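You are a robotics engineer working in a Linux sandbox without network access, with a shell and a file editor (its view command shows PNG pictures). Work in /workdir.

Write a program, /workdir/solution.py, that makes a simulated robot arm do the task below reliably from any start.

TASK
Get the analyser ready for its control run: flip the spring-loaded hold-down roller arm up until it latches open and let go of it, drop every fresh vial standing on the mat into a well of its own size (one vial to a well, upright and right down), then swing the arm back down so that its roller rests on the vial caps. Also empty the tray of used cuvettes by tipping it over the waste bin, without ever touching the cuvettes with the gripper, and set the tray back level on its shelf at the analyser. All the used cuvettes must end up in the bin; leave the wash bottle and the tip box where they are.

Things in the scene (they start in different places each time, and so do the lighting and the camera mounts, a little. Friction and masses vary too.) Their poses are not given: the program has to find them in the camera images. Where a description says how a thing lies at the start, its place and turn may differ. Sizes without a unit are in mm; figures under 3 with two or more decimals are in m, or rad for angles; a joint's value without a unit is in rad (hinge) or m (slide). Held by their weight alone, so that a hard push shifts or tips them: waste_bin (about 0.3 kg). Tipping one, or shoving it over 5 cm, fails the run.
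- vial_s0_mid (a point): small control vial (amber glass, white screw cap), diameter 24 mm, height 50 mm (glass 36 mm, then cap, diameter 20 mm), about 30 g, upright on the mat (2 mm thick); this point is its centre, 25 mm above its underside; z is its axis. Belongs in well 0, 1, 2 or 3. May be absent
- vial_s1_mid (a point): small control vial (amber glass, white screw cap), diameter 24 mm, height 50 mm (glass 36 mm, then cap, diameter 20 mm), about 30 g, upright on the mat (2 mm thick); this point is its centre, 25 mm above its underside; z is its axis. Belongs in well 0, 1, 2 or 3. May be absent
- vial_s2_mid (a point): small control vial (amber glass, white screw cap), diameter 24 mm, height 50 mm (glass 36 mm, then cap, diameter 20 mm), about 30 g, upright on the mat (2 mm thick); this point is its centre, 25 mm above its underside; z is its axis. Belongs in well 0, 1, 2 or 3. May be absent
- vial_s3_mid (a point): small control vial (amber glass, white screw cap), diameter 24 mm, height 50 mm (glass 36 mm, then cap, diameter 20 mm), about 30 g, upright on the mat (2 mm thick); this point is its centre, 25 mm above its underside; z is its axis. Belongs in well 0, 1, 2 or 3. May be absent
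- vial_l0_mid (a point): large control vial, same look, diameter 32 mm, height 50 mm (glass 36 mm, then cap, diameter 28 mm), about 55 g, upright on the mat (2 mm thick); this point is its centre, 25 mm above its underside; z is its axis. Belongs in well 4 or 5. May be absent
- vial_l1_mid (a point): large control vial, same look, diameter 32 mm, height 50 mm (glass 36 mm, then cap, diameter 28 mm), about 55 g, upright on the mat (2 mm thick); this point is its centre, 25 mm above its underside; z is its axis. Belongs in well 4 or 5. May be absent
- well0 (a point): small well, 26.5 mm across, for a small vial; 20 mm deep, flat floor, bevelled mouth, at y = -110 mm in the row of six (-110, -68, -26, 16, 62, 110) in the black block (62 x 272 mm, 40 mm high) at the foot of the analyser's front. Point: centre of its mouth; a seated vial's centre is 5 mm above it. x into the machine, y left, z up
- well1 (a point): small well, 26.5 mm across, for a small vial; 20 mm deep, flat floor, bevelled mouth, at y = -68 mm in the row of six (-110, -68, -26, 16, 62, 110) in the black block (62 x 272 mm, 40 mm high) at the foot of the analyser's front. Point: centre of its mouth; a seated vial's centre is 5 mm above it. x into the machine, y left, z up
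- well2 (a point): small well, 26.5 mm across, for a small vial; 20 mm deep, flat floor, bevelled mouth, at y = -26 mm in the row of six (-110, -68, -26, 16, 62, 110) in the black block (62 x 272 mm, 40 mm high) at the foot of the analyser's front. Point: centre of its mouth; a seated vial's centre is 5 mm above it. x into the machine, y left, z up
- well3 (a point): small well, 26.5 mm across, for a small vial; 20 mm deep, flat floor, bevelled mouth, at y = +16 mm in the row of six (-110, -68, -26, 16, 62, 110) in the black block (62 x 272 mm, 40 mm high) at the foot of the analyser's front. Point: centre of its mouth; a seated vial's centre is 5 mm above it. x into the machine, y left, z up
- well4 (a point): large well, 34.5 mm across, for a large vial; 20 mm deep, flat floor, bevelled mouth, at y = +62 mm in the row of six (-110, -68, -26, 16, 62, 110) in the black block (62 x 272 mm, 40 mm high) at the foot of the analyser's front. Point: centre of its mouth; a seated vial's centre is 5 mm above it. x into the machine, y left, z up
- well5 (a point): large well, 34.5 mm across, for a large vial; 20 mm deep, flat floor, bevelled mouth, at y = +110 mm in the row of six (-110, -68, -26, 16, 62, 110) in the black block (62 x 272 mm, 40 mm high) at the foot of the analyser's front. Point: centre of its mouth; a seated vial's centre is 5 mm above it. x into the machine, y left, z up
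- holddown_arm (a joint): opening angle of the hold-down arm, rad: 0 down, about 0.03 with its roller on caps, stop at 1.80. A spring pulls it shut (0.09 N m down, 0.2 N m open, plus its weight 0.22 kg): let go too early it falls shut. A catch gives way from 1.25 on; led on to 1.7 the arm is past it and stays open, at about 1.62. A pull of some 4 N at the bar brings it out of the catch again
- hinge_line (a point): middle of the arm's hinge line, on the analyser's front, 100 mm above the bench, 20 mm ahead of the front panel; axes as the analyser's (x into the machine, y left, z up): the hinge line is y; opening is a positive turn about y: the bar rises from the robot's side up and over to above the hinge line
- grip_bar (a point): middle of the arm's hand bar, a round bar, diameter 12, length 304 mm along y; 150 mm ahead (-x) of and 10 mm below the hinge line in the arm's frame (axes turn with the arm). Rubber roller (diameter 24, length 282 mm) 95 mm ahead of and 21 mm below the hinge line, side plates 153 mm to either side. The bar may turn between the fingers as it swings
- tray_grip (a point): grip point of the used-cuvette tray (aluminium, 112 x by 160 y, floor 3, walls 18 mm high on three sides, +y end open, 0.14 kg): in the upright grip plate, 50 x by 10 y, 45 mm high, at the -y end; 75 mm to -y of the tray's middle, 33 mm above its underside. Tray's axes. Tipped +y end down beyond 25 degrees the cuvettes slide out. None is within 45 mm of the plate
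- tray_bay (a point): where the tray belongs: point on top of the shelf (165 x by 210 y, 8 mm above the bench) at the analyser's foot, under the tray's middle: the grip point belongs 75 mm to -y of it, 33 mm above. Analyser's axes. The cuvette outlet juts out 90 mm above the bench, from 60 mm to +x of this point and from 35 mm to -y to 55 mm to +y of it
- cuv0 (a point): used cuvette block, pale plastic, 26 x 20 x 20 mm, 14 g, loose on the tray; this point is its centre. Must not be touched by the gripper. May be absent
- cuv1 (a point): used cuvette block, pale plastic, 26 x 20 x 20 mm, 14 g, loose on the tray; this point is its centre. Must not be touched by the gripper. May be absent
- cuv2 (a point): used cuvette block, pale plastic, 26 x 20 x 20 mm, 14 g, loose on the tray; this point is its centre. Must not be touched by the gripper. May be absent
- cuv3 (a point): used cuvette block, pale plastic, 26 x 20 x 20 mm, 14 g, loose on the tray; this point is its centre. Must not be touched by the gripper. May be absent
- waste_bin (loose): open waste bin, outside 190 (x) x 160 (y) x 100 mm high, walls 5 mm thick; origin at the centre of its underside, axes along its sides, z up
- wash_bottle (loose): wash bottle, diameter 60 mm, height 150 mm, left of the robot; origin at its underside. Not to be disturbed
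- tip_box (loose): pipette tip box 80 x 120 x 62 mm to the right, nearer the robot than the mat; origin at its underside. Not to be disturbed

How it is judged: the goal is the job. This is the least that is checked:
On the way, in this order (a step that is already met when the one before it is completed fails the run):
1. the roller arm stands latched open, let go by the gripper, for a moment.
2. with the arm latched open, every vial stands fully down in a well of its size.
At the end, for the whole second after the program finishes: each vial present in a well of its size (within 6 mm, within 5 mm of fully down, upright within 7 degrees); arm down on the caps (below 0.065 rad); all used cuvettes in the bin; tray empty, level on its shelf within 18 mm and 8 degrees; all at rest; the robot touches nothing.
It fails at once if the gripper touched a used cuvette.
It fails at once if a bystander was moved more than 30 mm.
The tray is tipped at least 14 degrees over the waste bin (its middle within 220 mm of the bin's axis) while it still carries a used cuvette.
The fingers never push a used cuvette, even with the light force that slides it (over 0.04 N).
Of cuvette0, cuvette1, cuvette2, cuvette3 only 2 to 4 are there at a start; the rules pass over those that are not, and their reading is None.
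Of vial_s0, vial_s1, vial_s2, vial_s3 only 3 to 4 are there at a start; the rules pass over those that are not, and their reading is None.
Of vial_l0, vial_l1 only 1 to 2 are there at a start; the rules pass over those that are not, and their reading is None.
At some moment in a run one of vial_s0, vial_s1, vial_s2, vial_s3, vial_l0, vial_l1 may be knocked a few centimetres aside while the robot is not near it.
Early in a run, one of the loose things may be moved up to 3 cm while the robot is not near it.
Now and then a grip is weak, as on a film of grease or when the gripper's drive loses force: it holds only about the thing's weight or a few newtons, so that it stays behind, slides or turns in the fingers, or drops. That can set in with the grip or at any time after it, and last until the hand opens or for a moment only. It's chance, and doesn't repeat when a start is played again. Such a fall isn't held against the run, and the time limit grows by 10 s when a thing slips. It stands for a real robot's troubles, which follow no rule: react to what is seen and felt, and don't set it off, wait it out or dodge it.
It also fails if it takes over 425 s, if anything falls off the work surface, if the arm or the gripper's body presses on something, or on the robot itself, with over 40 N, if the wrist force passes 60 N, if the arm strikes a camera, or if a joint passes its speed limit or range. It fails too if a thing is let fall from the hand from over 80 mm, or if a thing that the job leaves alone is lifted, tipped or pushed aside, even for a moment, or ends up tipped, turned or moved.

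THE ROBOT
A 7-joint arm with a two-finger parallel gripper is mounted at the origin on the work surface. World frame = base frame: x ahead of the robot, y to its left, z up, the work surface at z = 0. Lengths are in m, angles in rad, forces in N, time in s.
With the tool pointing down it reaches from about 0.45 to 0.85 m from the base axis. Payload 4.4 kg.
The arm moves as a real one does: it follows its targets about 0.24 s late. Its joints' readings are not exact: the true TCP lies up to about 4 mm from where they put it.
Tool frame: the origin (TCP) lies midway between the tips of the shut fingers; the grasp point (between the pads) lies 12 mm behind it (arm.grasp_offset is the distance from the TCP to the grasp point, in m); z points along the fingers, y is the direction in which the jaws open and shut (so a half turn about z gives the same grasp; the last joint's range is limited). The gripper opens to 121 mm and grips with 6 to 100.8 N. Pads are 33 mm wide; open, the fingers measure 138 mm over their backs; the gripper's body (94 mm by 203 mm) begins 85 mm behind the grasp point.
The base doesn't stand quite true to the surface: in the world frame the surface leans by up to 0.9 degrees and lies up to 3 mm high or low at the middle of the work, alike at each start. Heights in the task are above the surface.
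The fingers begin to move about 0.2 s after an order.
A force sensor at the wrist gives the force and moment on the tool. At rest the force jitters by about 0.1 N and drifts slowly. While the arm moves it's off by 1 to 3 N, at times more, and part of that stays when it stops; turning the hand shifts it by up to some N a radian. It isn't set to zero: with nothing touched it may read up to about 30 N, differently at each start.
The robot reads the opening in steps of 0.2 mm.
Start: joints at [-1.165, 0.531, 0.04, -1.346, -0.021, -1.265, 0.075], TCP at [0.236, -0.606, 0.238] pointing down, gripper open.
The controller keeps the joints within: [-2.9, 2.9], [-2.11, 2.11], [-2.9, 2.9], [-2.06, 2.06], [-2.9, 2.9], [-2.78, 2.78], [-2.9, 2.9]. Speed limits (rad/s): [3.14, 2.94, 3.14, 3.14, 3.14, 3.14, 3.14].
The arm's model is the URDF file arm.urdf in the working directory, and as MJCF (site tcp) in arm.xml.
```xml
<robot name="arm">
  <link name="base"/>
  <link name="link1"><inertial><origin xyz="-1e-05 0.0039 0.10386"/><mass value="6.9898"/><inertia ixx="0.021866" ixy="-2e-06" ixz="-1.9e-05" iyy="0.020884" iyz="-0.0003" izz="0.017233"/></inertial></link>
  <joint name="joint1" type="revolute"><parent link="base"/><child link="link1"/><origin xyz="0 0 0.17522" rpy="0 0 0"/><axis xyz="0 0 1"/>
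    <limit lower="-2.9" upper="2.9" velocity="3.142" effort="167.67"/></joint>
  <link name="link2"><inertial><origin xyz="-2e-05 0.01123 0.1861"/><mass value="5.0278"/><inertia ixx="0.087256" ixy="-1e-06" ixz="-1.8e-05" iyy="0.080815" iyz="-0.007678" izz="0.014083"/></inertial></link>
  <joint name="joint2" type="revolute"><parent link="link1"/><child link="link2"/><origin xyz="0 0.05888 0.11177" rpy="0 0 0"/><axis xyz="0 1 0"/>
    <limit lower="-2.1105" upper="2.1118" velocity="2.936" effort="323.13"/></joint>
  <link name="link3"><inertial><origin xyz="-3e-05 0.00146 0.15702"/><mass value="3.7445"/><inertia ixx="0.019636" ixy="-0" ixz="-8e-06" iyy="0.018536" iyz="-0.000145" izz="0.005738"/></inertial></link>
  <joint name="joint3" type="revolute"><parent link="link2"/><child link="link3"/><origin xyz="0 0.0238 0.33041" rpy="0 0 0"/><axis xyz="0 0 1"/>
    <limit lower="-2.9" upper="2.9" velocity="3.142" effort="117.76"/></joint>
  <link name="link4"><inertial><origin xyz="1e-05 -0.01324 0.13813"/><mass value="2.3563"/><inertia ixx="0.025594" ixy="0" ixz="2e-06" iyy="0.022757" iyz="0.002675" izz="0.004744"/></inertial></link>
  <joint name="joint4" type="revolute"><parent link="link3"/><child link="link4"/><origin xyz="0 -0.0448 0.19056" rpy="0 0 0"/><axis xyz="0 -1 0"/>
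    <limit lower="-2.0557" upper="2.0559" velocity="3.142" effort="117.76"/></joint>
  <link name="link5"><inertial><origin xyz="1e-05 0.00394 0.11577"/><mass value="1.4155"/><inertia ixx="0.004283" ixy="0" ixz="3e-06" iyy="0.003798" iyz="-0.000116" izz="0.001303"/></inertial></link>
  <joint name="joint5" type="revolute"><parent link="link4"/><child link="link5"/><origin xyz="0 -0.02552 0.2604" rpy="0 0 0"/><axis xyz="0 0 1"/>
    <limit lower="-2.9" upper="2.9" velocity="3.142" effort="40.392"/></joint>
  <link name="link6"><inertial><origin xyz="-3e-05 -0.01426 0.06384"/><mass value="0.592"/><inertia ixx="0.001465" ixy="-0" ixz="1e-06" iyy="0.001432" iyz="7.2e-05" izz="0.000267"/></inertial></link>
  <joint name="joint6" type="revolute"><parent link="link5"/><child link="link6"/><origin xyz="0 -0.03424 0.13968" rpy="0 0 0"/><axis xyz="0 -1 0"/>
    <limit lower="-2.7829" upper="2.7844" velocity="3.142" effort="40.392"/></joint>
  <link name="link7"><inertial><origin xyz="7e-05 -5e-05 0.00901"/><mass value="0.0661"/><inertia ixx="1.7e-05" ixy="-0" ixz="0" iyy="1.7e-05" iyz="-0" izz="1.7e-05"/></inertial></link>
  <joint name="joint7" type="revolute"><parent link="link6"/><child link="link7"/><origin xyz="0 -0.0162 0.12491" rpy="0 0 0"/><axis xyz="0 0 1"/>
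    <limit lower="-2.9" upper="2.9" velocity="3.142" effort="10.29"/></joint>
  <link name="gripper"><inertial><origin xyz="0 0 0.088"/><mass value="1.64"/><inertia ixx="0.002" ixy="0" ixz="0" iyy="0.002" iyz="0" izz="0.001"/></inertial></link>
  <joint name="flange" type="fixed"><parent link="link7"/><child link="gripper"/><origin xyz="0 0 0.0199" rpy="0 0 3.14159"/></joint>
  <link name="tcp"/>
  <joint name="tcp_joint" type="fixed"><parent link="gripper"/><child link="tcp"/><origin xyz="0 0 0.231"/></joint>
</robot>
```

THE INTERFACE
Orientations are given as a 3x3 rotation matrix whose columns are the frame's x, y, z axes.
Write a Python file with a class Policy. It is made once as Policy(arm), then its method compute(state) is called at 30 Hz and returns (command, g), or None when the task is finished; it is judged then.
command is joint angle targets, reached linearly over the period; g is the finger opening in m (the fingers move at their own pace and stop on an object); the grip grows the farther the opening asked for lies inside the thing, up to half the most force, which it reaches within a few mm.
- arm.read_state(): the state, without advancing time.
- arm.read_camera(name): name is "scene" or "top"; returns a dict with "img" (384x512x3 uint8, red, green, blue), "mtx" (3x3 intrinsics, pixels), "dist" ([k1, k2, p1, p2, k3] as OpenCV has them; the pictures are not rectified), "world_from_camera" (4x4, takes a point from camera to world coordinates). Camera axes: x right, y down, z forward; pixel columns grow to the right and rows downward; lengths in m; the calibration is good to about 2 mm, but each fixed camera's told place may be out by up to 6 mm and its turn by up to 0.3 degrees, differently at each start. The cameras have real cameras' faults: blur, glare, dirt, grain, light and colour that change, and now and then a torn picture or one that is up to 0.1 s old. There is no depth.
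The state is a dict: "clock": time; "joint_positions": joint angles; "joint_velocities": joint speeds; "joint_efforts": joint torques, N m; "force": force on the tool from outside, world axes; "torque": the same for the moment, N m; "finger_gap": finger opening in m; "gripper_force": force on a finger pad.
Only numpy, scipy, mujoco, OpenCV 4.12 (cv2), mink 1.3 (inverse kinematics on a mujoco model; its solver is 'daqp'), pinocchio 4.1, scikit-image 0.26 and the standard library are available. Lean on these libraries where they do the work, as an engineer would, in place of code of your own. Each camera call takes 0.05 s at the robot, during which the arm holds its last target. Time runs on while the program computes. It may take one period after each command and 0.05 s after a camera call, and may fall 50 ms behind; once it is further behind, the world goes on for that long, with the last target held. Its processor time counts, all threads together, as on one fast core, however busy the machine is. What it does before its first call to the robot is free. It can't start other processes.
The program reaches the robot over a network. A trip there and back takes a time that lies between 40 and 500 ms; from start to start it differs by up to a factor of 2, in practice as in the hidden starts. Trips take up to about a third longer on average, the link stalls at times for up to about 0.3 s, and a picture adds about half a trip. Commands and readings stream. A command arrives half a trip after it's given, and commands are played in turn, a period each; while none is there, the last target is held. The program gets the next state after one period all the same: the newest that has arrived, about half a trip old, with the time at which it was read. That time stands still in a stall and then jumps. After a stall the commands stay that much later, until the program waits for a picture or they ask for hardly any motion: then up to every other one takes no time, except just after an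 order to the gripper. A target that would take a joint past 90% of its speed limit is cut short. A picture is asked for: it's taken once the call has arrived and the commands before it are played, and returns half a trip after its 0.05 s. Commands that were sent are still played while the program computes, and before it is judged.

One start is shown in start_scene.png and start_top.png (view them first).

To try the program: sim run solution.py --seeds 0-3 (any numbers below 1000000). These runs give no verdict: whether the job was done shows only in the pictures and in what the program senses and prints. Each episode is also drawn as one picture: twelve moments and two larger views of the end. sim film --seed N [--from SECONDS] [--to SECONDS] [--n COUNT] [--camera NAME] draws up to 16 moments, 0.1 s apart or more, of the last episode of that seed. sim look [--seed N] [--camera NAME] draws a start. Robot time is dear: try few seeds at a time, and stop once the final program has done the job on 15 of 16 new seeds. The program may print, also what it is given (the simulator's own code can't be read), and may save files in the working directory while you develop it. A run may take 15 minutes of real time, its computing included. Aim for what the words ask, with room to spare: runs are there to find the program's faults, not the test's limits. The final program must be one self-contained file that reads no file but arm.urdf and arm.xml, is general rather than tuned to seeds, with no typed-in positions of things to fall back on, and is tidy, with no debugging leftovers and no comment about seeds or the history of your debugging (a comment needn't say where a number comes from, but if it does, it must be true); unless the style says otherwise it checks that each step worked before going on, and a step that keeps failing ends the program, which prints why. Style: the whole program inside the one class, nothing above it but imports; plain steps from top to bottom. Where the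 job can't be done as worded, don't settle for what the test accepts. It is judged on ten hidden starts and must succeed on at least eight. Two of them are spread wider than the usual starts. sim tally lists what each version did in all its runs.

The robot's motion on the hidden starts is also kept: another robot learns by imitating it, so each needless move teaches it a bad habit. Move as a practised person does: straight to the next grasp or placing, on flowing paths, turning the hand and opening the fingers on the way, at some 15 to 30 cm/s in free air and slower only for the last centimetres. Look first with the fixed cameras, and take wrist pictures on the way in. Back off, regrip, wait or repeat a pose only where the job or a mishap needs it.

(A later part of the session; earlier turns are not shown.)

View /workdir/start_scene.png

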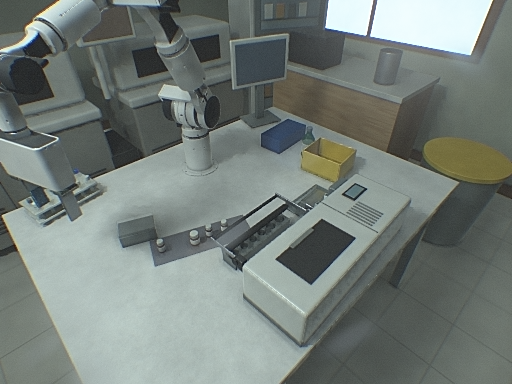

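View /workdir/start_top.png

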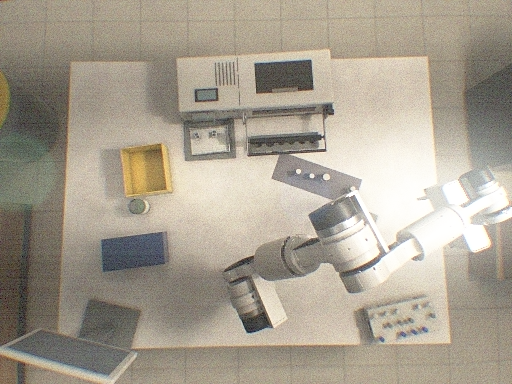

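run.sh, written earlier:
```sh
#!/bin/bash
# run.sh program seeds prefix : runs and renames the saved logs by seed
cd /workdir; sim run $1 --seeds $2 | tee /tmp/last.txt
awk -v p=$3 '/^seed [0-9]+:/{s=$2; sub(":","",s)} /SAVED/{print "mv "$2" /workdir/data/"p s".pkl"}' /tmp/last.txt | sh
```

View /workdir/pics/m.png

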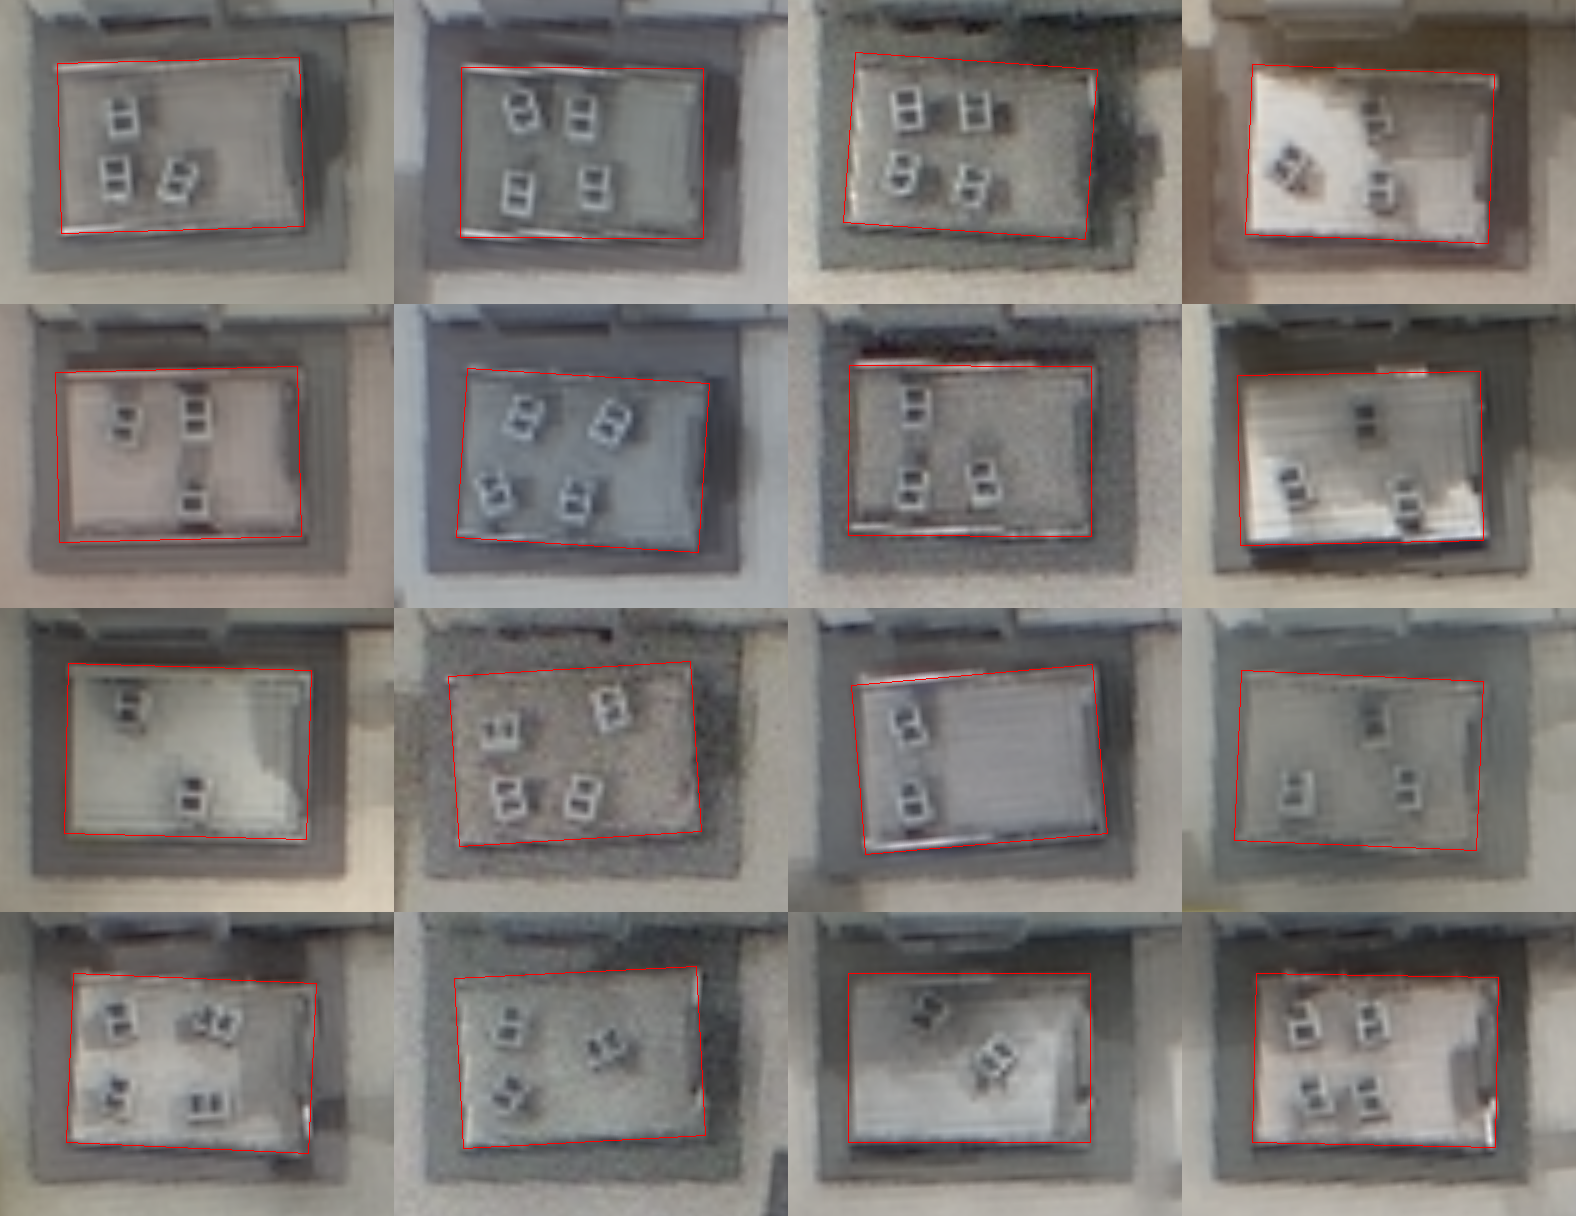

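```bash
cd /workdir/dev; cat > job.py <<'E'
    # ------------------------------------------------------------------ the job

    def job(self):
        self.look_at_the_bench()
        yield from self.open_arm()
        yield from self.load_vials()
        yield from self.close_arm()
        yield from self.empty_tray()
        print("Done.")

    def look_at_the_bench(self):
        for _ in range(self.TRIES):
            views = [self.picture("scene"), self.picture("top")]
            if self.find_analyser(views):
                break
        else:
            raise self.GiveUp("the cameras do not show the analyser")
        tcp, axes = self.hand_frame(self.state["joint_positions"])
        self.ordered.update(self.state["joint_positions"])
        self.hand = np.r_[tcp, Rotation.from_matrix(axes * [1, -1, -1]).as_euler("ZXY"), self.state["finger_gap"]]
        self.note_vials(views[1])

    def open_arm(self):
        """Leads the arm up by its bar, past the catch, and lets go."""
        def at_bar(angle, gap):
            # The bar rolls along a pad towards the fingertips as it turns, so the hand rises with it.
            depth = 0.023 - 0.005 * min(angle, 1.1)
            return self.pose(self.on_arm(self.BAR, angle) - [0, 0, depth], gap, yaw=-np.pi / 2)

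        for _ in range(self.TRIES):
            start = at_bar(self.AT_REST, self.BAR_OPENING)
            yield from self.move((self.raised(start, 0.05), self.FAST), (start, self.NEAR))
            if not (yield from self.grip(self.BAR_SIZE)):
                yield from self.move((self.raised(start, 0.05), self.NEAR))
                continue
            self.sight_hand(self.picture("scene"), bar_x=start[0])
            arc = [(at_bar(angle, self.hand[6]), self.SWING) for angle in np.linspace(self.AT_REST, 1.71, 30)]
            yield from self.move(*arc, until=self.hand_is_empty)
            yield from self.release(self.BAR_OPENING)
            view = self.picture("top")
            self.arm_angle = view["arm_angle"] = self.LATCHED if self.see_arm_angle(view) > 1.3 else self.AT_REST
            if self.arm_angle == self.LATCHED:
                self.note_vials(view)
                return
            print("The arm fell shut; taking hold again.")
            yield from self.move((self.raised(self.hand, 0.04), self.NEAR))
        raise self.GiveUp("the hold-down arm does not stay open")

    def load_vials(self):
        """Takes the vials from left to right, which keeps the rest in the scene camera's view."""
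        self.note_vials(self.picture("scene"))
        top = self.on_arm(self.BAR, self.LATCHED)
        way_out = [(self.raised(self.hand, 0.04), self.NEAR * 1.5),
                   (self.pose(top + [-0.06, 0, 0.03], self.hand[6], yaw=-1.3), self.FAST)]
        mishaps = 0
        while self.vials or not self.enough_loaded():
            if self.vials and (yield from self.load_a_vial(way_out)):
                way_out = [(self.raised(self.hand, 0.04), self.NEAR * 1.5)]
                continue
            mishaps += 1
            if mishaps > 2 * self.TRIES:
                raise self.GiveUp("not every vial could be put into a well")
            yield from self.survey()
            way_out = []

    def load_a_vial(self, way_out):
        vial = max(self.vials, key=lambda vial: (vial["fresh"], vial["place"][1]))
        if not vial["fresh"]:
            yield from self.move(*way_out, (self.pose([*vial["place"], 0.095], vial["size"] + 0.012), self.FAST))
            way_out = []
            self.note_vials(self.picture("scene"))
            if not vial["fresh"]:
                print("A vial is not where it was.")
                return False

        grasp = self.vial_grasp(vial)
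        yield from self.move(*way_out, (self.raised(grasp, 0.055), self.FAST), (grasp, self.NEAR * 0.8))
        self.vials = [other for other in self.vials if other is not vial]
        if not (yield from self.grip(vial["size"])):
            print("The fingers did not find the vial.")
            yield from self.release(grasp[6])
            return False
        if len(self.free_wells) == len(self.WELLS):
            self.sight_hand(self.picture("scene"))
        unloaded = self.state["force"]

        well = max(y for y, size in self.free_wells.items() if size == vial["size"])
        mouth = self.pose([self.ROW_X, well, self.BLOCK_TOP + self.GRIP_HEIGHT], self.hand[6])
        lifted = self.pose([*vial["place"], 0.074 + self.GRIP_HEIGHT], self.hand[6], yaw=grasp[3])
        yield from self.move((lifted, self.NEAR * 1.8), (self.raised(mouth, 0.034), self.FAST),
                             (self.raised(mouth, 0.005), self.NEAR * 0.8), (self.raised(mouth, -0.016), self.SLOW),
                             until=self.hand_is_empty)
        yield from self.settle()
        if self.hand_is_empty():
            print("The vial slipped from the fingers.")
            return False
        push = (self.state["force"] - unloaded) @ self.axes
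        if push[2] > 8:
            print("The vial met the rim of the well.")
            return False

        yield from self.release(vial["size"] + 0.006)
        del self.free_wells[well]
        view = self.picture("scene")
        self.sight_hand(view)
        self.note_vials(view)
        return True

    def vial_grasp(self, vial):
        """The grasp on the glass that turns the hand least while the fingers clear the neighbours."""
        gap = vial["size"] + 0.011
        others = [(other["place"], other["size"] / 2) for other in self.vials if other is not vial]
        others += [((self.ROW_X - 0.031, y), 0) for y in np.linspace(-0.136, 0.136, 28)]

        def merit(yaw):
            room = []
            for place, radius in others:
                local = abs((place - vial["place"]) @ self.turned(yaw)[:2, :2])
                room.append(np.linalg.norm(np.maximum(local - [0.0165, gap / 2 + 0.0085], 0)) - radius)
            return min(*room, 0.005) - 0.001 * abs(yaw)

        yaw = max(np.radians(np.arange(-90, 91, 10)), key=merit)
        return self.pose([*vial["place"], self.MAT_TOP + self.GRIP_HEIGHT], gap, yaw=yaw)

    def enough_loaded(self):
        free = list(self.free_wells.values())
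        return free.count(self.SMALL) <= 1 and free.count(self.LARGE) <= 1

    def survey(self):
        """After a mishap: moves aside and takes stock of the mat and the wells."""
        clear = self.hand.copy()
        clear[2] = max(clear[2], 0.12)
        yield from self.move((clear, self.NEAR * 1.5), (self.pose([-0.16, 0.3, 0.19], 0.04), self.FAST))
        yield from self.settle()
        view = self.picture("top")
        self.vials = []
        self.note_vials(view)

    def close_arm(self):
        """Pulls the arm out of its catch and lowers it onto the caps."""
        def at_bar(angle, gap):
            return self.pose(self.on_arm(self.BAR, angle) - [0, 0, 0.021], gap, yaw=-np.pi / 2)

        for _ in range(self.TRIES):
            start = at_bar(self.LATCHED, self.BAR_OPENING)
            way_up = [(self.pose([self.hand[0] - 0.01, self.hand[1], 0.11], self.hand[6], yaw=self.hand[3]), self.NEAR * 1.8),
                      (self.pose([-0.11, self.hand[1] / 2, 0.18], self.BAR_OPENING, yaw=-0.2), self.FAST),
                      (self.pose([-0.06, 0, 0.28], self.BAR_OPENING, yaw=-1.3), self.FAST)] if self.hand[2] < 0.21 else []
            yield from self.move(*way_up, (self.raised(start, 0.055), self.FAST), (start, self.NEAR))
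            if (yield from self.grip(self.BAR_SIZE)):
                self.feel_bar(start[0])
                angles = np.linspace(self.LATCHED, self.ON_CAPS + 0.005, 30)
                yield from self.move(*[(at_bar(angle, self.hand[6]), self.SWING if angle > 0.15 else self.SLOW) for angle in angles],
                                     until=self.hand_is_empty)
            yield from self.release(self.BAR_OPENING)
            view = self.picture("top")
            self.arm_angle = self.see_arm_angle(view)
            if self.arm_angle < 0.3:
                return
            print("The arm is still up; taking hold again.")
        raise self.GiveUp("the hold-down arm does not come down")

    def empty_tray(self):
        """Tips the tray over the bin and sets it back, until it is seen empty and in its bay."""
        for _ in range(self.TRIES):
            view = self.picture("top")
            tray, bin_ = self.find_tray(view), self.find_bin(view)
            if tray is not None and bin_ is not None:
                break
        else:
            raise self.GiveUp("the top camera does not show the tray and the bin")
        grasp = self.tray_hold(tray[:2], self.BAY[2], tray[2], 0, 0.036)
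        yield from self.move((self.raised(self.hand, 0.06), self.NEAR * 1.8), (self.raised(grasp, 0.125), self.FAST),
                             (self.raised(grasp, 0.04), self.FAST), (grasp, self.NEAR))
        if not (yield from self.grip(0.010, squeeze=0.005)):
            raise self.GiveUp("no grip")
        gap = self.hand[6]
        out = tray[:2] - [0.035, 0]
        lift = [(self.tray_hold(tray[:2], 0.022, tray[2], 0, gap), self.NEAR),
                (self.tray_hold(out, 0.055, tray[2], 0, gap), self.NEAR * 1.8),
                (self.tray_hold(out, 0.135, tray[2], 0, gap), self.FAST * 0.8)]
        yaw = bin_[2]
        lip = bin_[:2] - self.turned(yaw)[:2, 1] * 0.025
        pour = [self.tray_hold(lip, height, yaw, tilt, gap, lip=True) for height, tilt in ((0.17, 0), (0.135, 0.4), (0.105, 0.8))]
        yield from self.move(*lift, (pour[0], self.FAST * 0.8), (pour[1], self.NEAR), (pour[2], self.NEAR))
        yield from self.hold(0.6)
        home = self.BAY[:2]
        out = home - [0.035, 0]
        yield from self.move((pour[1], self.FAST), (pour[0], self.FAST), (self.tray_hold(out, 0.135, 0, 0, gap), self.FAST),
                             (self.tray_hold(out, 0.055, 0, 0, gap), self.FAST * 0.8), (self.tray_hold(home, 0.025, 0, 0, gap), self.NEAR * 1.3),
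                             (self.tray_hold(home, self.BAY[2], 0, 0, gap), self.SLOW))
        yield from self.release(0.036)
        yield from self.move((self.raised(self.hand, 0.12), self.FAST * 0.8), (self.pose([-0.14, 0.03, 0.17], 0.036), self.FAST))
        yield from self.settle()
        view = self.picture("top")
        tray = self.find_tray(view)
        print("tray", tray, self.count_cuvettes(view, tray), self.dbg)

    def tray_hold(self, place, height, yaw, tilt, gap, lip=False):
        """The hand pose that holds the underside of the tray's middle, or of its open end, at a place."""
        fingertips = np.array([-0.005, -0.155 if lip else -0.075, 0.017])
        tcp = [*place, height] + Rotation.from_euler("ZX", [yaw, -tilt]).apply(fingertips)
        return self.pose(tcp, gap, yaw=yaw, roll=-tilt)

    # ------------------------------------------------------------------ moving and gripping

    @staticmethod
    def pose(tcp, gap, yaw=0.0, roll=0.0, pitch=0.0):
        return np.array([*tcp, yaw, roll, pitch, gap])

    @staticmethod
    def raised(pose, by):
        return pose + [0, 0, by, 0, 0, 0, 0]

    def order(self, pose):
        """The command for one period."""
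        self.hand = pose
        axes = self.axes @ Rotation.from_euler("ZXY", pose[3:6]).as_matrix() * [1, -1, -1]
        tcp = self.origin + self.axes @ (pose[:3] - self.offset)
        self.reach.set_target(mink.SE3.from_rotation_and_translation(mink.SO3.from_matrix(axes), tcp))
        for _ in range(2):
            velocity = mink.solve_ik(self.ordered, [self.reach, self.elbow_up], self.PERIOD / 2, "daqp", 1e-5, limits=self.limits)
            self.ordered.integrate_inplace(velocity, self.PERIOD / 2)
        return self.ordered.q, pose[6]

    def move(self, *legs, until=None):
        """One flowing move through (pose, speed) legs; `until` can break it off."""
        poses, times = [self.hand], [0.0]
        for pose, speed in legs:
            change = pose - poses[-1]
            times.append(times[-1] + max(np.linalg.norm(change[:3]) / speed, np.linalg.norm(change[3:6]) / self.TURN_RATE, 1e-3))
            poses.append(pose)
        window = np.hanning(13)
        ticks = np.arange(-4 * self.PERIOD, times[-1] + 6 * self.PERIOD, self.PERIOD)
        path = np.transpose([np.interp(ticks, times, column) for column in np.transpose(poses)])
        for pose in convolve1d(path, window / window.sum(), axis=0, mode="nearest"):
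            if until and until():
                return
            yield self.order(pose)

    def hold(self, seconds, until=None):
        for _ in range(round(seconds / self.PERIOD)):
            if until and until():
                return
            yield self.order(self.hand)

    def settle(self):
        """Waits until the readings show that the move just ordered is over."""
        def arrived():
            tcp, _ = self.hand_frame(self.state["joint_positions"])
            return np.linalg.norm(tcp - self.hand[:3]) < 0.008 and abs(self.state["joint_velocities"]).max() < 0.02
        yield from self.hold(1.5, until=arrived)

    def grip(self, width, squeeze=0.0005):
        """Shuts the fingers on a thing of this width; true if they hold it."""
        self.hand = np.r_[self.hand[:6], width - squeeze]
        yield from self.hold(1.6, until=lambda: self.state["finger_gap"] < width + 0.0006)
        yield from self.hold(0.3, until=lambda: self.state["gripper_force"] > 4)
        return self.state["gripper_force"] > 4 and abs(self.state["finger_gap"] - width) < 0.002

    def release(self, gap):
        seconds = 0.25 + abs(gap - self.hand[6]) / 0.12
        self.hand = np.r_[self.hand[:6], gap]
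        yield from self.hold(seconds)

    def hand_is_empty(self):
        return self.state["gripper_force"] < 0.02 and self.state["finger_gap"] < self.hand[6] + 0.0003

    # ------------------------------------------------------------------ keeping track

    def correct_hand(self, slopes, misses):
        """Kalman update of the hand's offset; slopes and misses are in standard deviations."""
        self.offset_cov = np.linalg.inv(np.linalg.inv(self.offset_cov) + slopes.T @ slopes)
        change = self.offset_cov @ slopes.T @ misses
        self.offset = self.offset + change
        self.hand = self.hand + np.r_[change, 0, 0, 0, 0]

    def feel_bar(self, bar_x):
        """Shut on the bar, the fingers pull the yielding robot arm to the bar's true x."""
        tcp, _ = self.hand_frame(self.state["joint_positions"])
        self.offset_cov = self.offset_cov + np.eye(3) * 0.0007 ** 2
        self.correct_hand(np.array([[1, 0, 0]]) / 0.0004, np.array([bar_x - tcp[0]]) / 0.0004)

    def sight_hand(self, view, bar_x=None):
        """Corrects the hand's offset by the dark plate on top of the gripper's body."""
        if bar_x is not None:
            self.feel_bar(bar_x)
        self.offset_cov = self.offset_cov + np.eye(3) * 0.0007 ** 2
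        tcp, axes = self.hand_frame(view["joints"])
        plate = self.rectangle(-0.0263, 0.0263, -0.0959, 0.0959, -0.231, 12, 1)
        places, directions = plate[:, :3] @ axes.T + tcp, -plate[:, 3:6] @ axes.T
        shown = self.visible(view, places, with_gripper=False)
        here, normals = self.edge_normals(view, places, directions)
        slopes = np.transpose([((self.project(view, places + 0.001 * way) - here) * normals).sum(1) / 0.001 for way in np.eye(3)])
        change = np.zeros(3)
        for reach, tolerance in ((4, 2), (2, 0.7), (1.5, 0.4)):
            pixels, _, weights = self.find_edges(view, places + change, directions, plate[:, 6], reach)
            misses = ((pixels - here) * normals).sum(1)
            for _ in range(4):
                trust = shown * weights / (1 + ((misses - slopes @ change) / tolerance) ** 2) / 0.7
                change = np.linalg.solve(slopes.T * trust ** 2 @ slopes + np.linalg.inv(self.offset_cov), slopes.T * trust ** 2 @ misses)
        self.dbg = (trust > 0.7).sum() / shown.sum()
        if (trust > 0.7).sum() > 0.6 * shown.sum():
            self.correct_hand(slopes * trust[:, None], misses * trust)

    def see_arm_angle(self, view):
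        """The opening angle at which the black roller and the bar show best in a top picture."""
        angles = np.r_[np.arange(-0.04, 0.3, 0.02), np.arange(1.5, 1.8, 0.02)]
        scores = []
        for angle in angles:
            line = self.on_arm(self.ROLLER, angle) + np.outer(np.linspace(-0.135, 0.135, 20), [0, 1, 0])
            line = line[self.visible(view, line, with_gripper=False)]
            strips = self.sample(view["grey"], self.project(view, line + np.array([[[x, 0, 0]] for x in (-0.006, 0.006, -0.018, 0.018)])))
            scores.append(np.median(np.log(strips[2:].mean(0) + 12) - np.log(strips[:2].mean(0) + 12)))
        self.dbg = np.max(scores[:17]), np.max(scores[17:])
        return angles[np.argmax(scores)]

    def note_vials(self, view):
        """Brings the list of vials up to date; those that this picture shows become "fresh"."""
        view["place"], view["axes"] = self.cameras[view["name"]]
        caps = self.find_caps(view)
        for vial in self.vials:
            vial["fresh"] = False
        for reach in (0.005, 0.07):
            pairs = [(np.linalg.norm(cap["place"] - vial["place"]), i, j) for i, cap in enumerate(caps) for j, vial in enumerate(self.vials)]
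            for distance, i, j in sorted(pairs):
                cap, vial = caps[i], self.vials[j]
                if distance > reach or vial["fresh"] or cap.get("taken"):
                    continue
                moved = cap["sure"] and cap["size"] == vial["size"] and self.visible(view, np.array([[*vial["place"], 0.052]]))[0]
                if distance < 0.005 or moved:
                    vial["fresh"] = cap["taken"] = True
                    if distance > 0.003 or view["name"] == "top":
                        vial["place"] = cap["place"]
        self.vials += [{"place": cap["place"], "size": cap["size"], "fresh": True} for cap in caps if cap["sure"] and not cap.get("taken")]

E
python - <<'E'
s=open('head.py').read()
s=s.replace("    FAST, NEAR, SLOW = 0.27, 0.10, 0.05             # hand speeds, m/s","    FAST, SWING, NEAR, SLOW = 0.27, 0.15, 0.10, 0.05    # hand speeds, m/s")
s=s.replace("    HINGE_Z, LATCHED, ON_CAPS = 0.100, 1.62, 0.03\n","    HINGE_Z, LATCHED, ON_CAPS, AT_REST = 0.100, 1.62, 0.03, -0.028\n    BAR_SIZE, BAR_OPENING = 0.012, 0.046\n    GRIP_HEIGHT = 0.024                             # fingertips above a vial's underside\n")
open('head.py','w').write(s)
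E
cat head.py job.py see.py > ../solution.py
cat > wrap.py <<'E'


import pickle, time, os
np.set_printoptions(suppress=True, precision=2, linewidth=200)
Real = Policy
class Policy(Real):
    def __init__(s, arm):
        super().__init__(arm); s.tag=''
        s.fn='/workdir/data/cap_%d_%d.pkl'%(time.time()*1000%1e9,os.getpid()); print('SAVED',s.fn); s.fh=open(s.fn,'wb',buffering=0)
    def compute(s, st):
        c=super().compute(st)
        if s.hand is not None:
            g=s.steps; names=[]
            while g is not None and g.gi_frame is not None: names.append(g.gi_code.co_name); g=g.gi_yieldfrom
            pickle.dump(dict(s.state,hand=s.hand.copy(),p=s.hand_frame(s.state['joint_positions'])[0],q=s.ordered.q,tag='/'.join(names[1:]),off=s.offset),s.fh)
        return c
    def picture(s,name):
        v=super().picture(name)
        pickle.dump(dict({k:v[k] for k in ('dist','world_from_camera','arm_angle')},mtx=v['mtx']/(1+np.diag([s.FOCAL_ERROR,s.FOCAL_ERROR,0])),img=v['img'].astype(np.uint8),cam=name,st=s.state,off=s.offset,vials=[dict(x) for x in s.vials],wells=dict(s.free_wells)),s.fh)
        return v
    def say(s,*a): print('%.1f'%s.state['clock'],*a)
    def sight_hand(s,v,*a,**k):
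        super().sight_hand(v,*a,**k); s.say('sight',s.offset*1e3,np.sqrt(np.diag(s.offset_cov))*1e3,np.round(getattr(s,'dbg',0),2))
    def see_arm_angle(s,v):
        a=super().see_arm_angle(v); s.say('angle %.2f'%a); return a
    def note_vials(s,v):
        super().note_vials(v); s.say(v['name'],' '.join('%s(%.0f,%.0f)%s'%('L' if x['size']>.03 else 's',*x['place']*1e3,'' if x['fresh'] else '?') for x in s.vials))
    def grip(s,*a,**k):
        r=yield from super().grip(*a,**k); s.f0=s.state['force']; s.say('grip',r,'gap %.1f f %.1f yaw %.2f'%(s.state['finger_gap']*1e3,s.state['gripper_force'],s.hand[3])); return r
    def release(s,*a,**k):
        s.say('release F',s.state['force']-getattr(s,'f0',0),'defl',(s.hand_frame(s.state['joint_positions'])[0]-s.hand[:3])*1e3,'gap %.1f f %.1f'%(s.state['finger_gap']*1e3,s.state['gripper_force']))
        yield from super().release(*a,**k)
E
cat > go.sh <<'E'
#!/bin/bash
# go.sh seeds [extra.py] : runs the solution with logging
cd /workdir/dev; cat ../solution.py wrap.py $2 > dbg.py; ./run.sh dev/dbg.py $1 r | grep -v SAVED
E
chmod +x go.sh
cat > t4.py <<'E'
from off import *
P=policy(); p,v=start(P,2); p.find_analyser(v); L,pics=loadlog('e1_2'); ims=[]
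for k in (1,4,12,19,0,2,10,14):
    f=pics[k]; p.arm.f={f['cam']:f}; p.arm.st=f['st']; p.arm_angle=1.62 if k>=10 else 0; w=p.picture(f['cam'])
    xs,ys=np.arange(.05,-.45,-.002),np.arange(.3,-.5,-.002); im=p.plan_view(w,w['img'],xs,ys,.05)
    m=p.visible(w,np.dstack(np.broadcast_arrays(xs[:,None],ys,.05)).reshape(-1,3)).reshape(im.shape[:2]); im[~m,0]*=1.4; ims.append(im)
    if f['cam']=='top': print(p.see_arm_angle(w),p.dbg)
save('m',np.vstack([np.hstack(ims[:4]),np.hstack(ims[4:])]))
E
python t4.py
```

View /workdir/pics/m.png

```text
0.22 (np.float32(0.5818291), np.float32(0.40572834))
0.22 (np.float32(0.5915232), np.float32(0.4181142))
1.7200000000000002 (np.float32(0.15106249), np.float32(1.0883768))
1.6600000000000001 (np.float32(0.14356184), np.float32(0.8831887))
```

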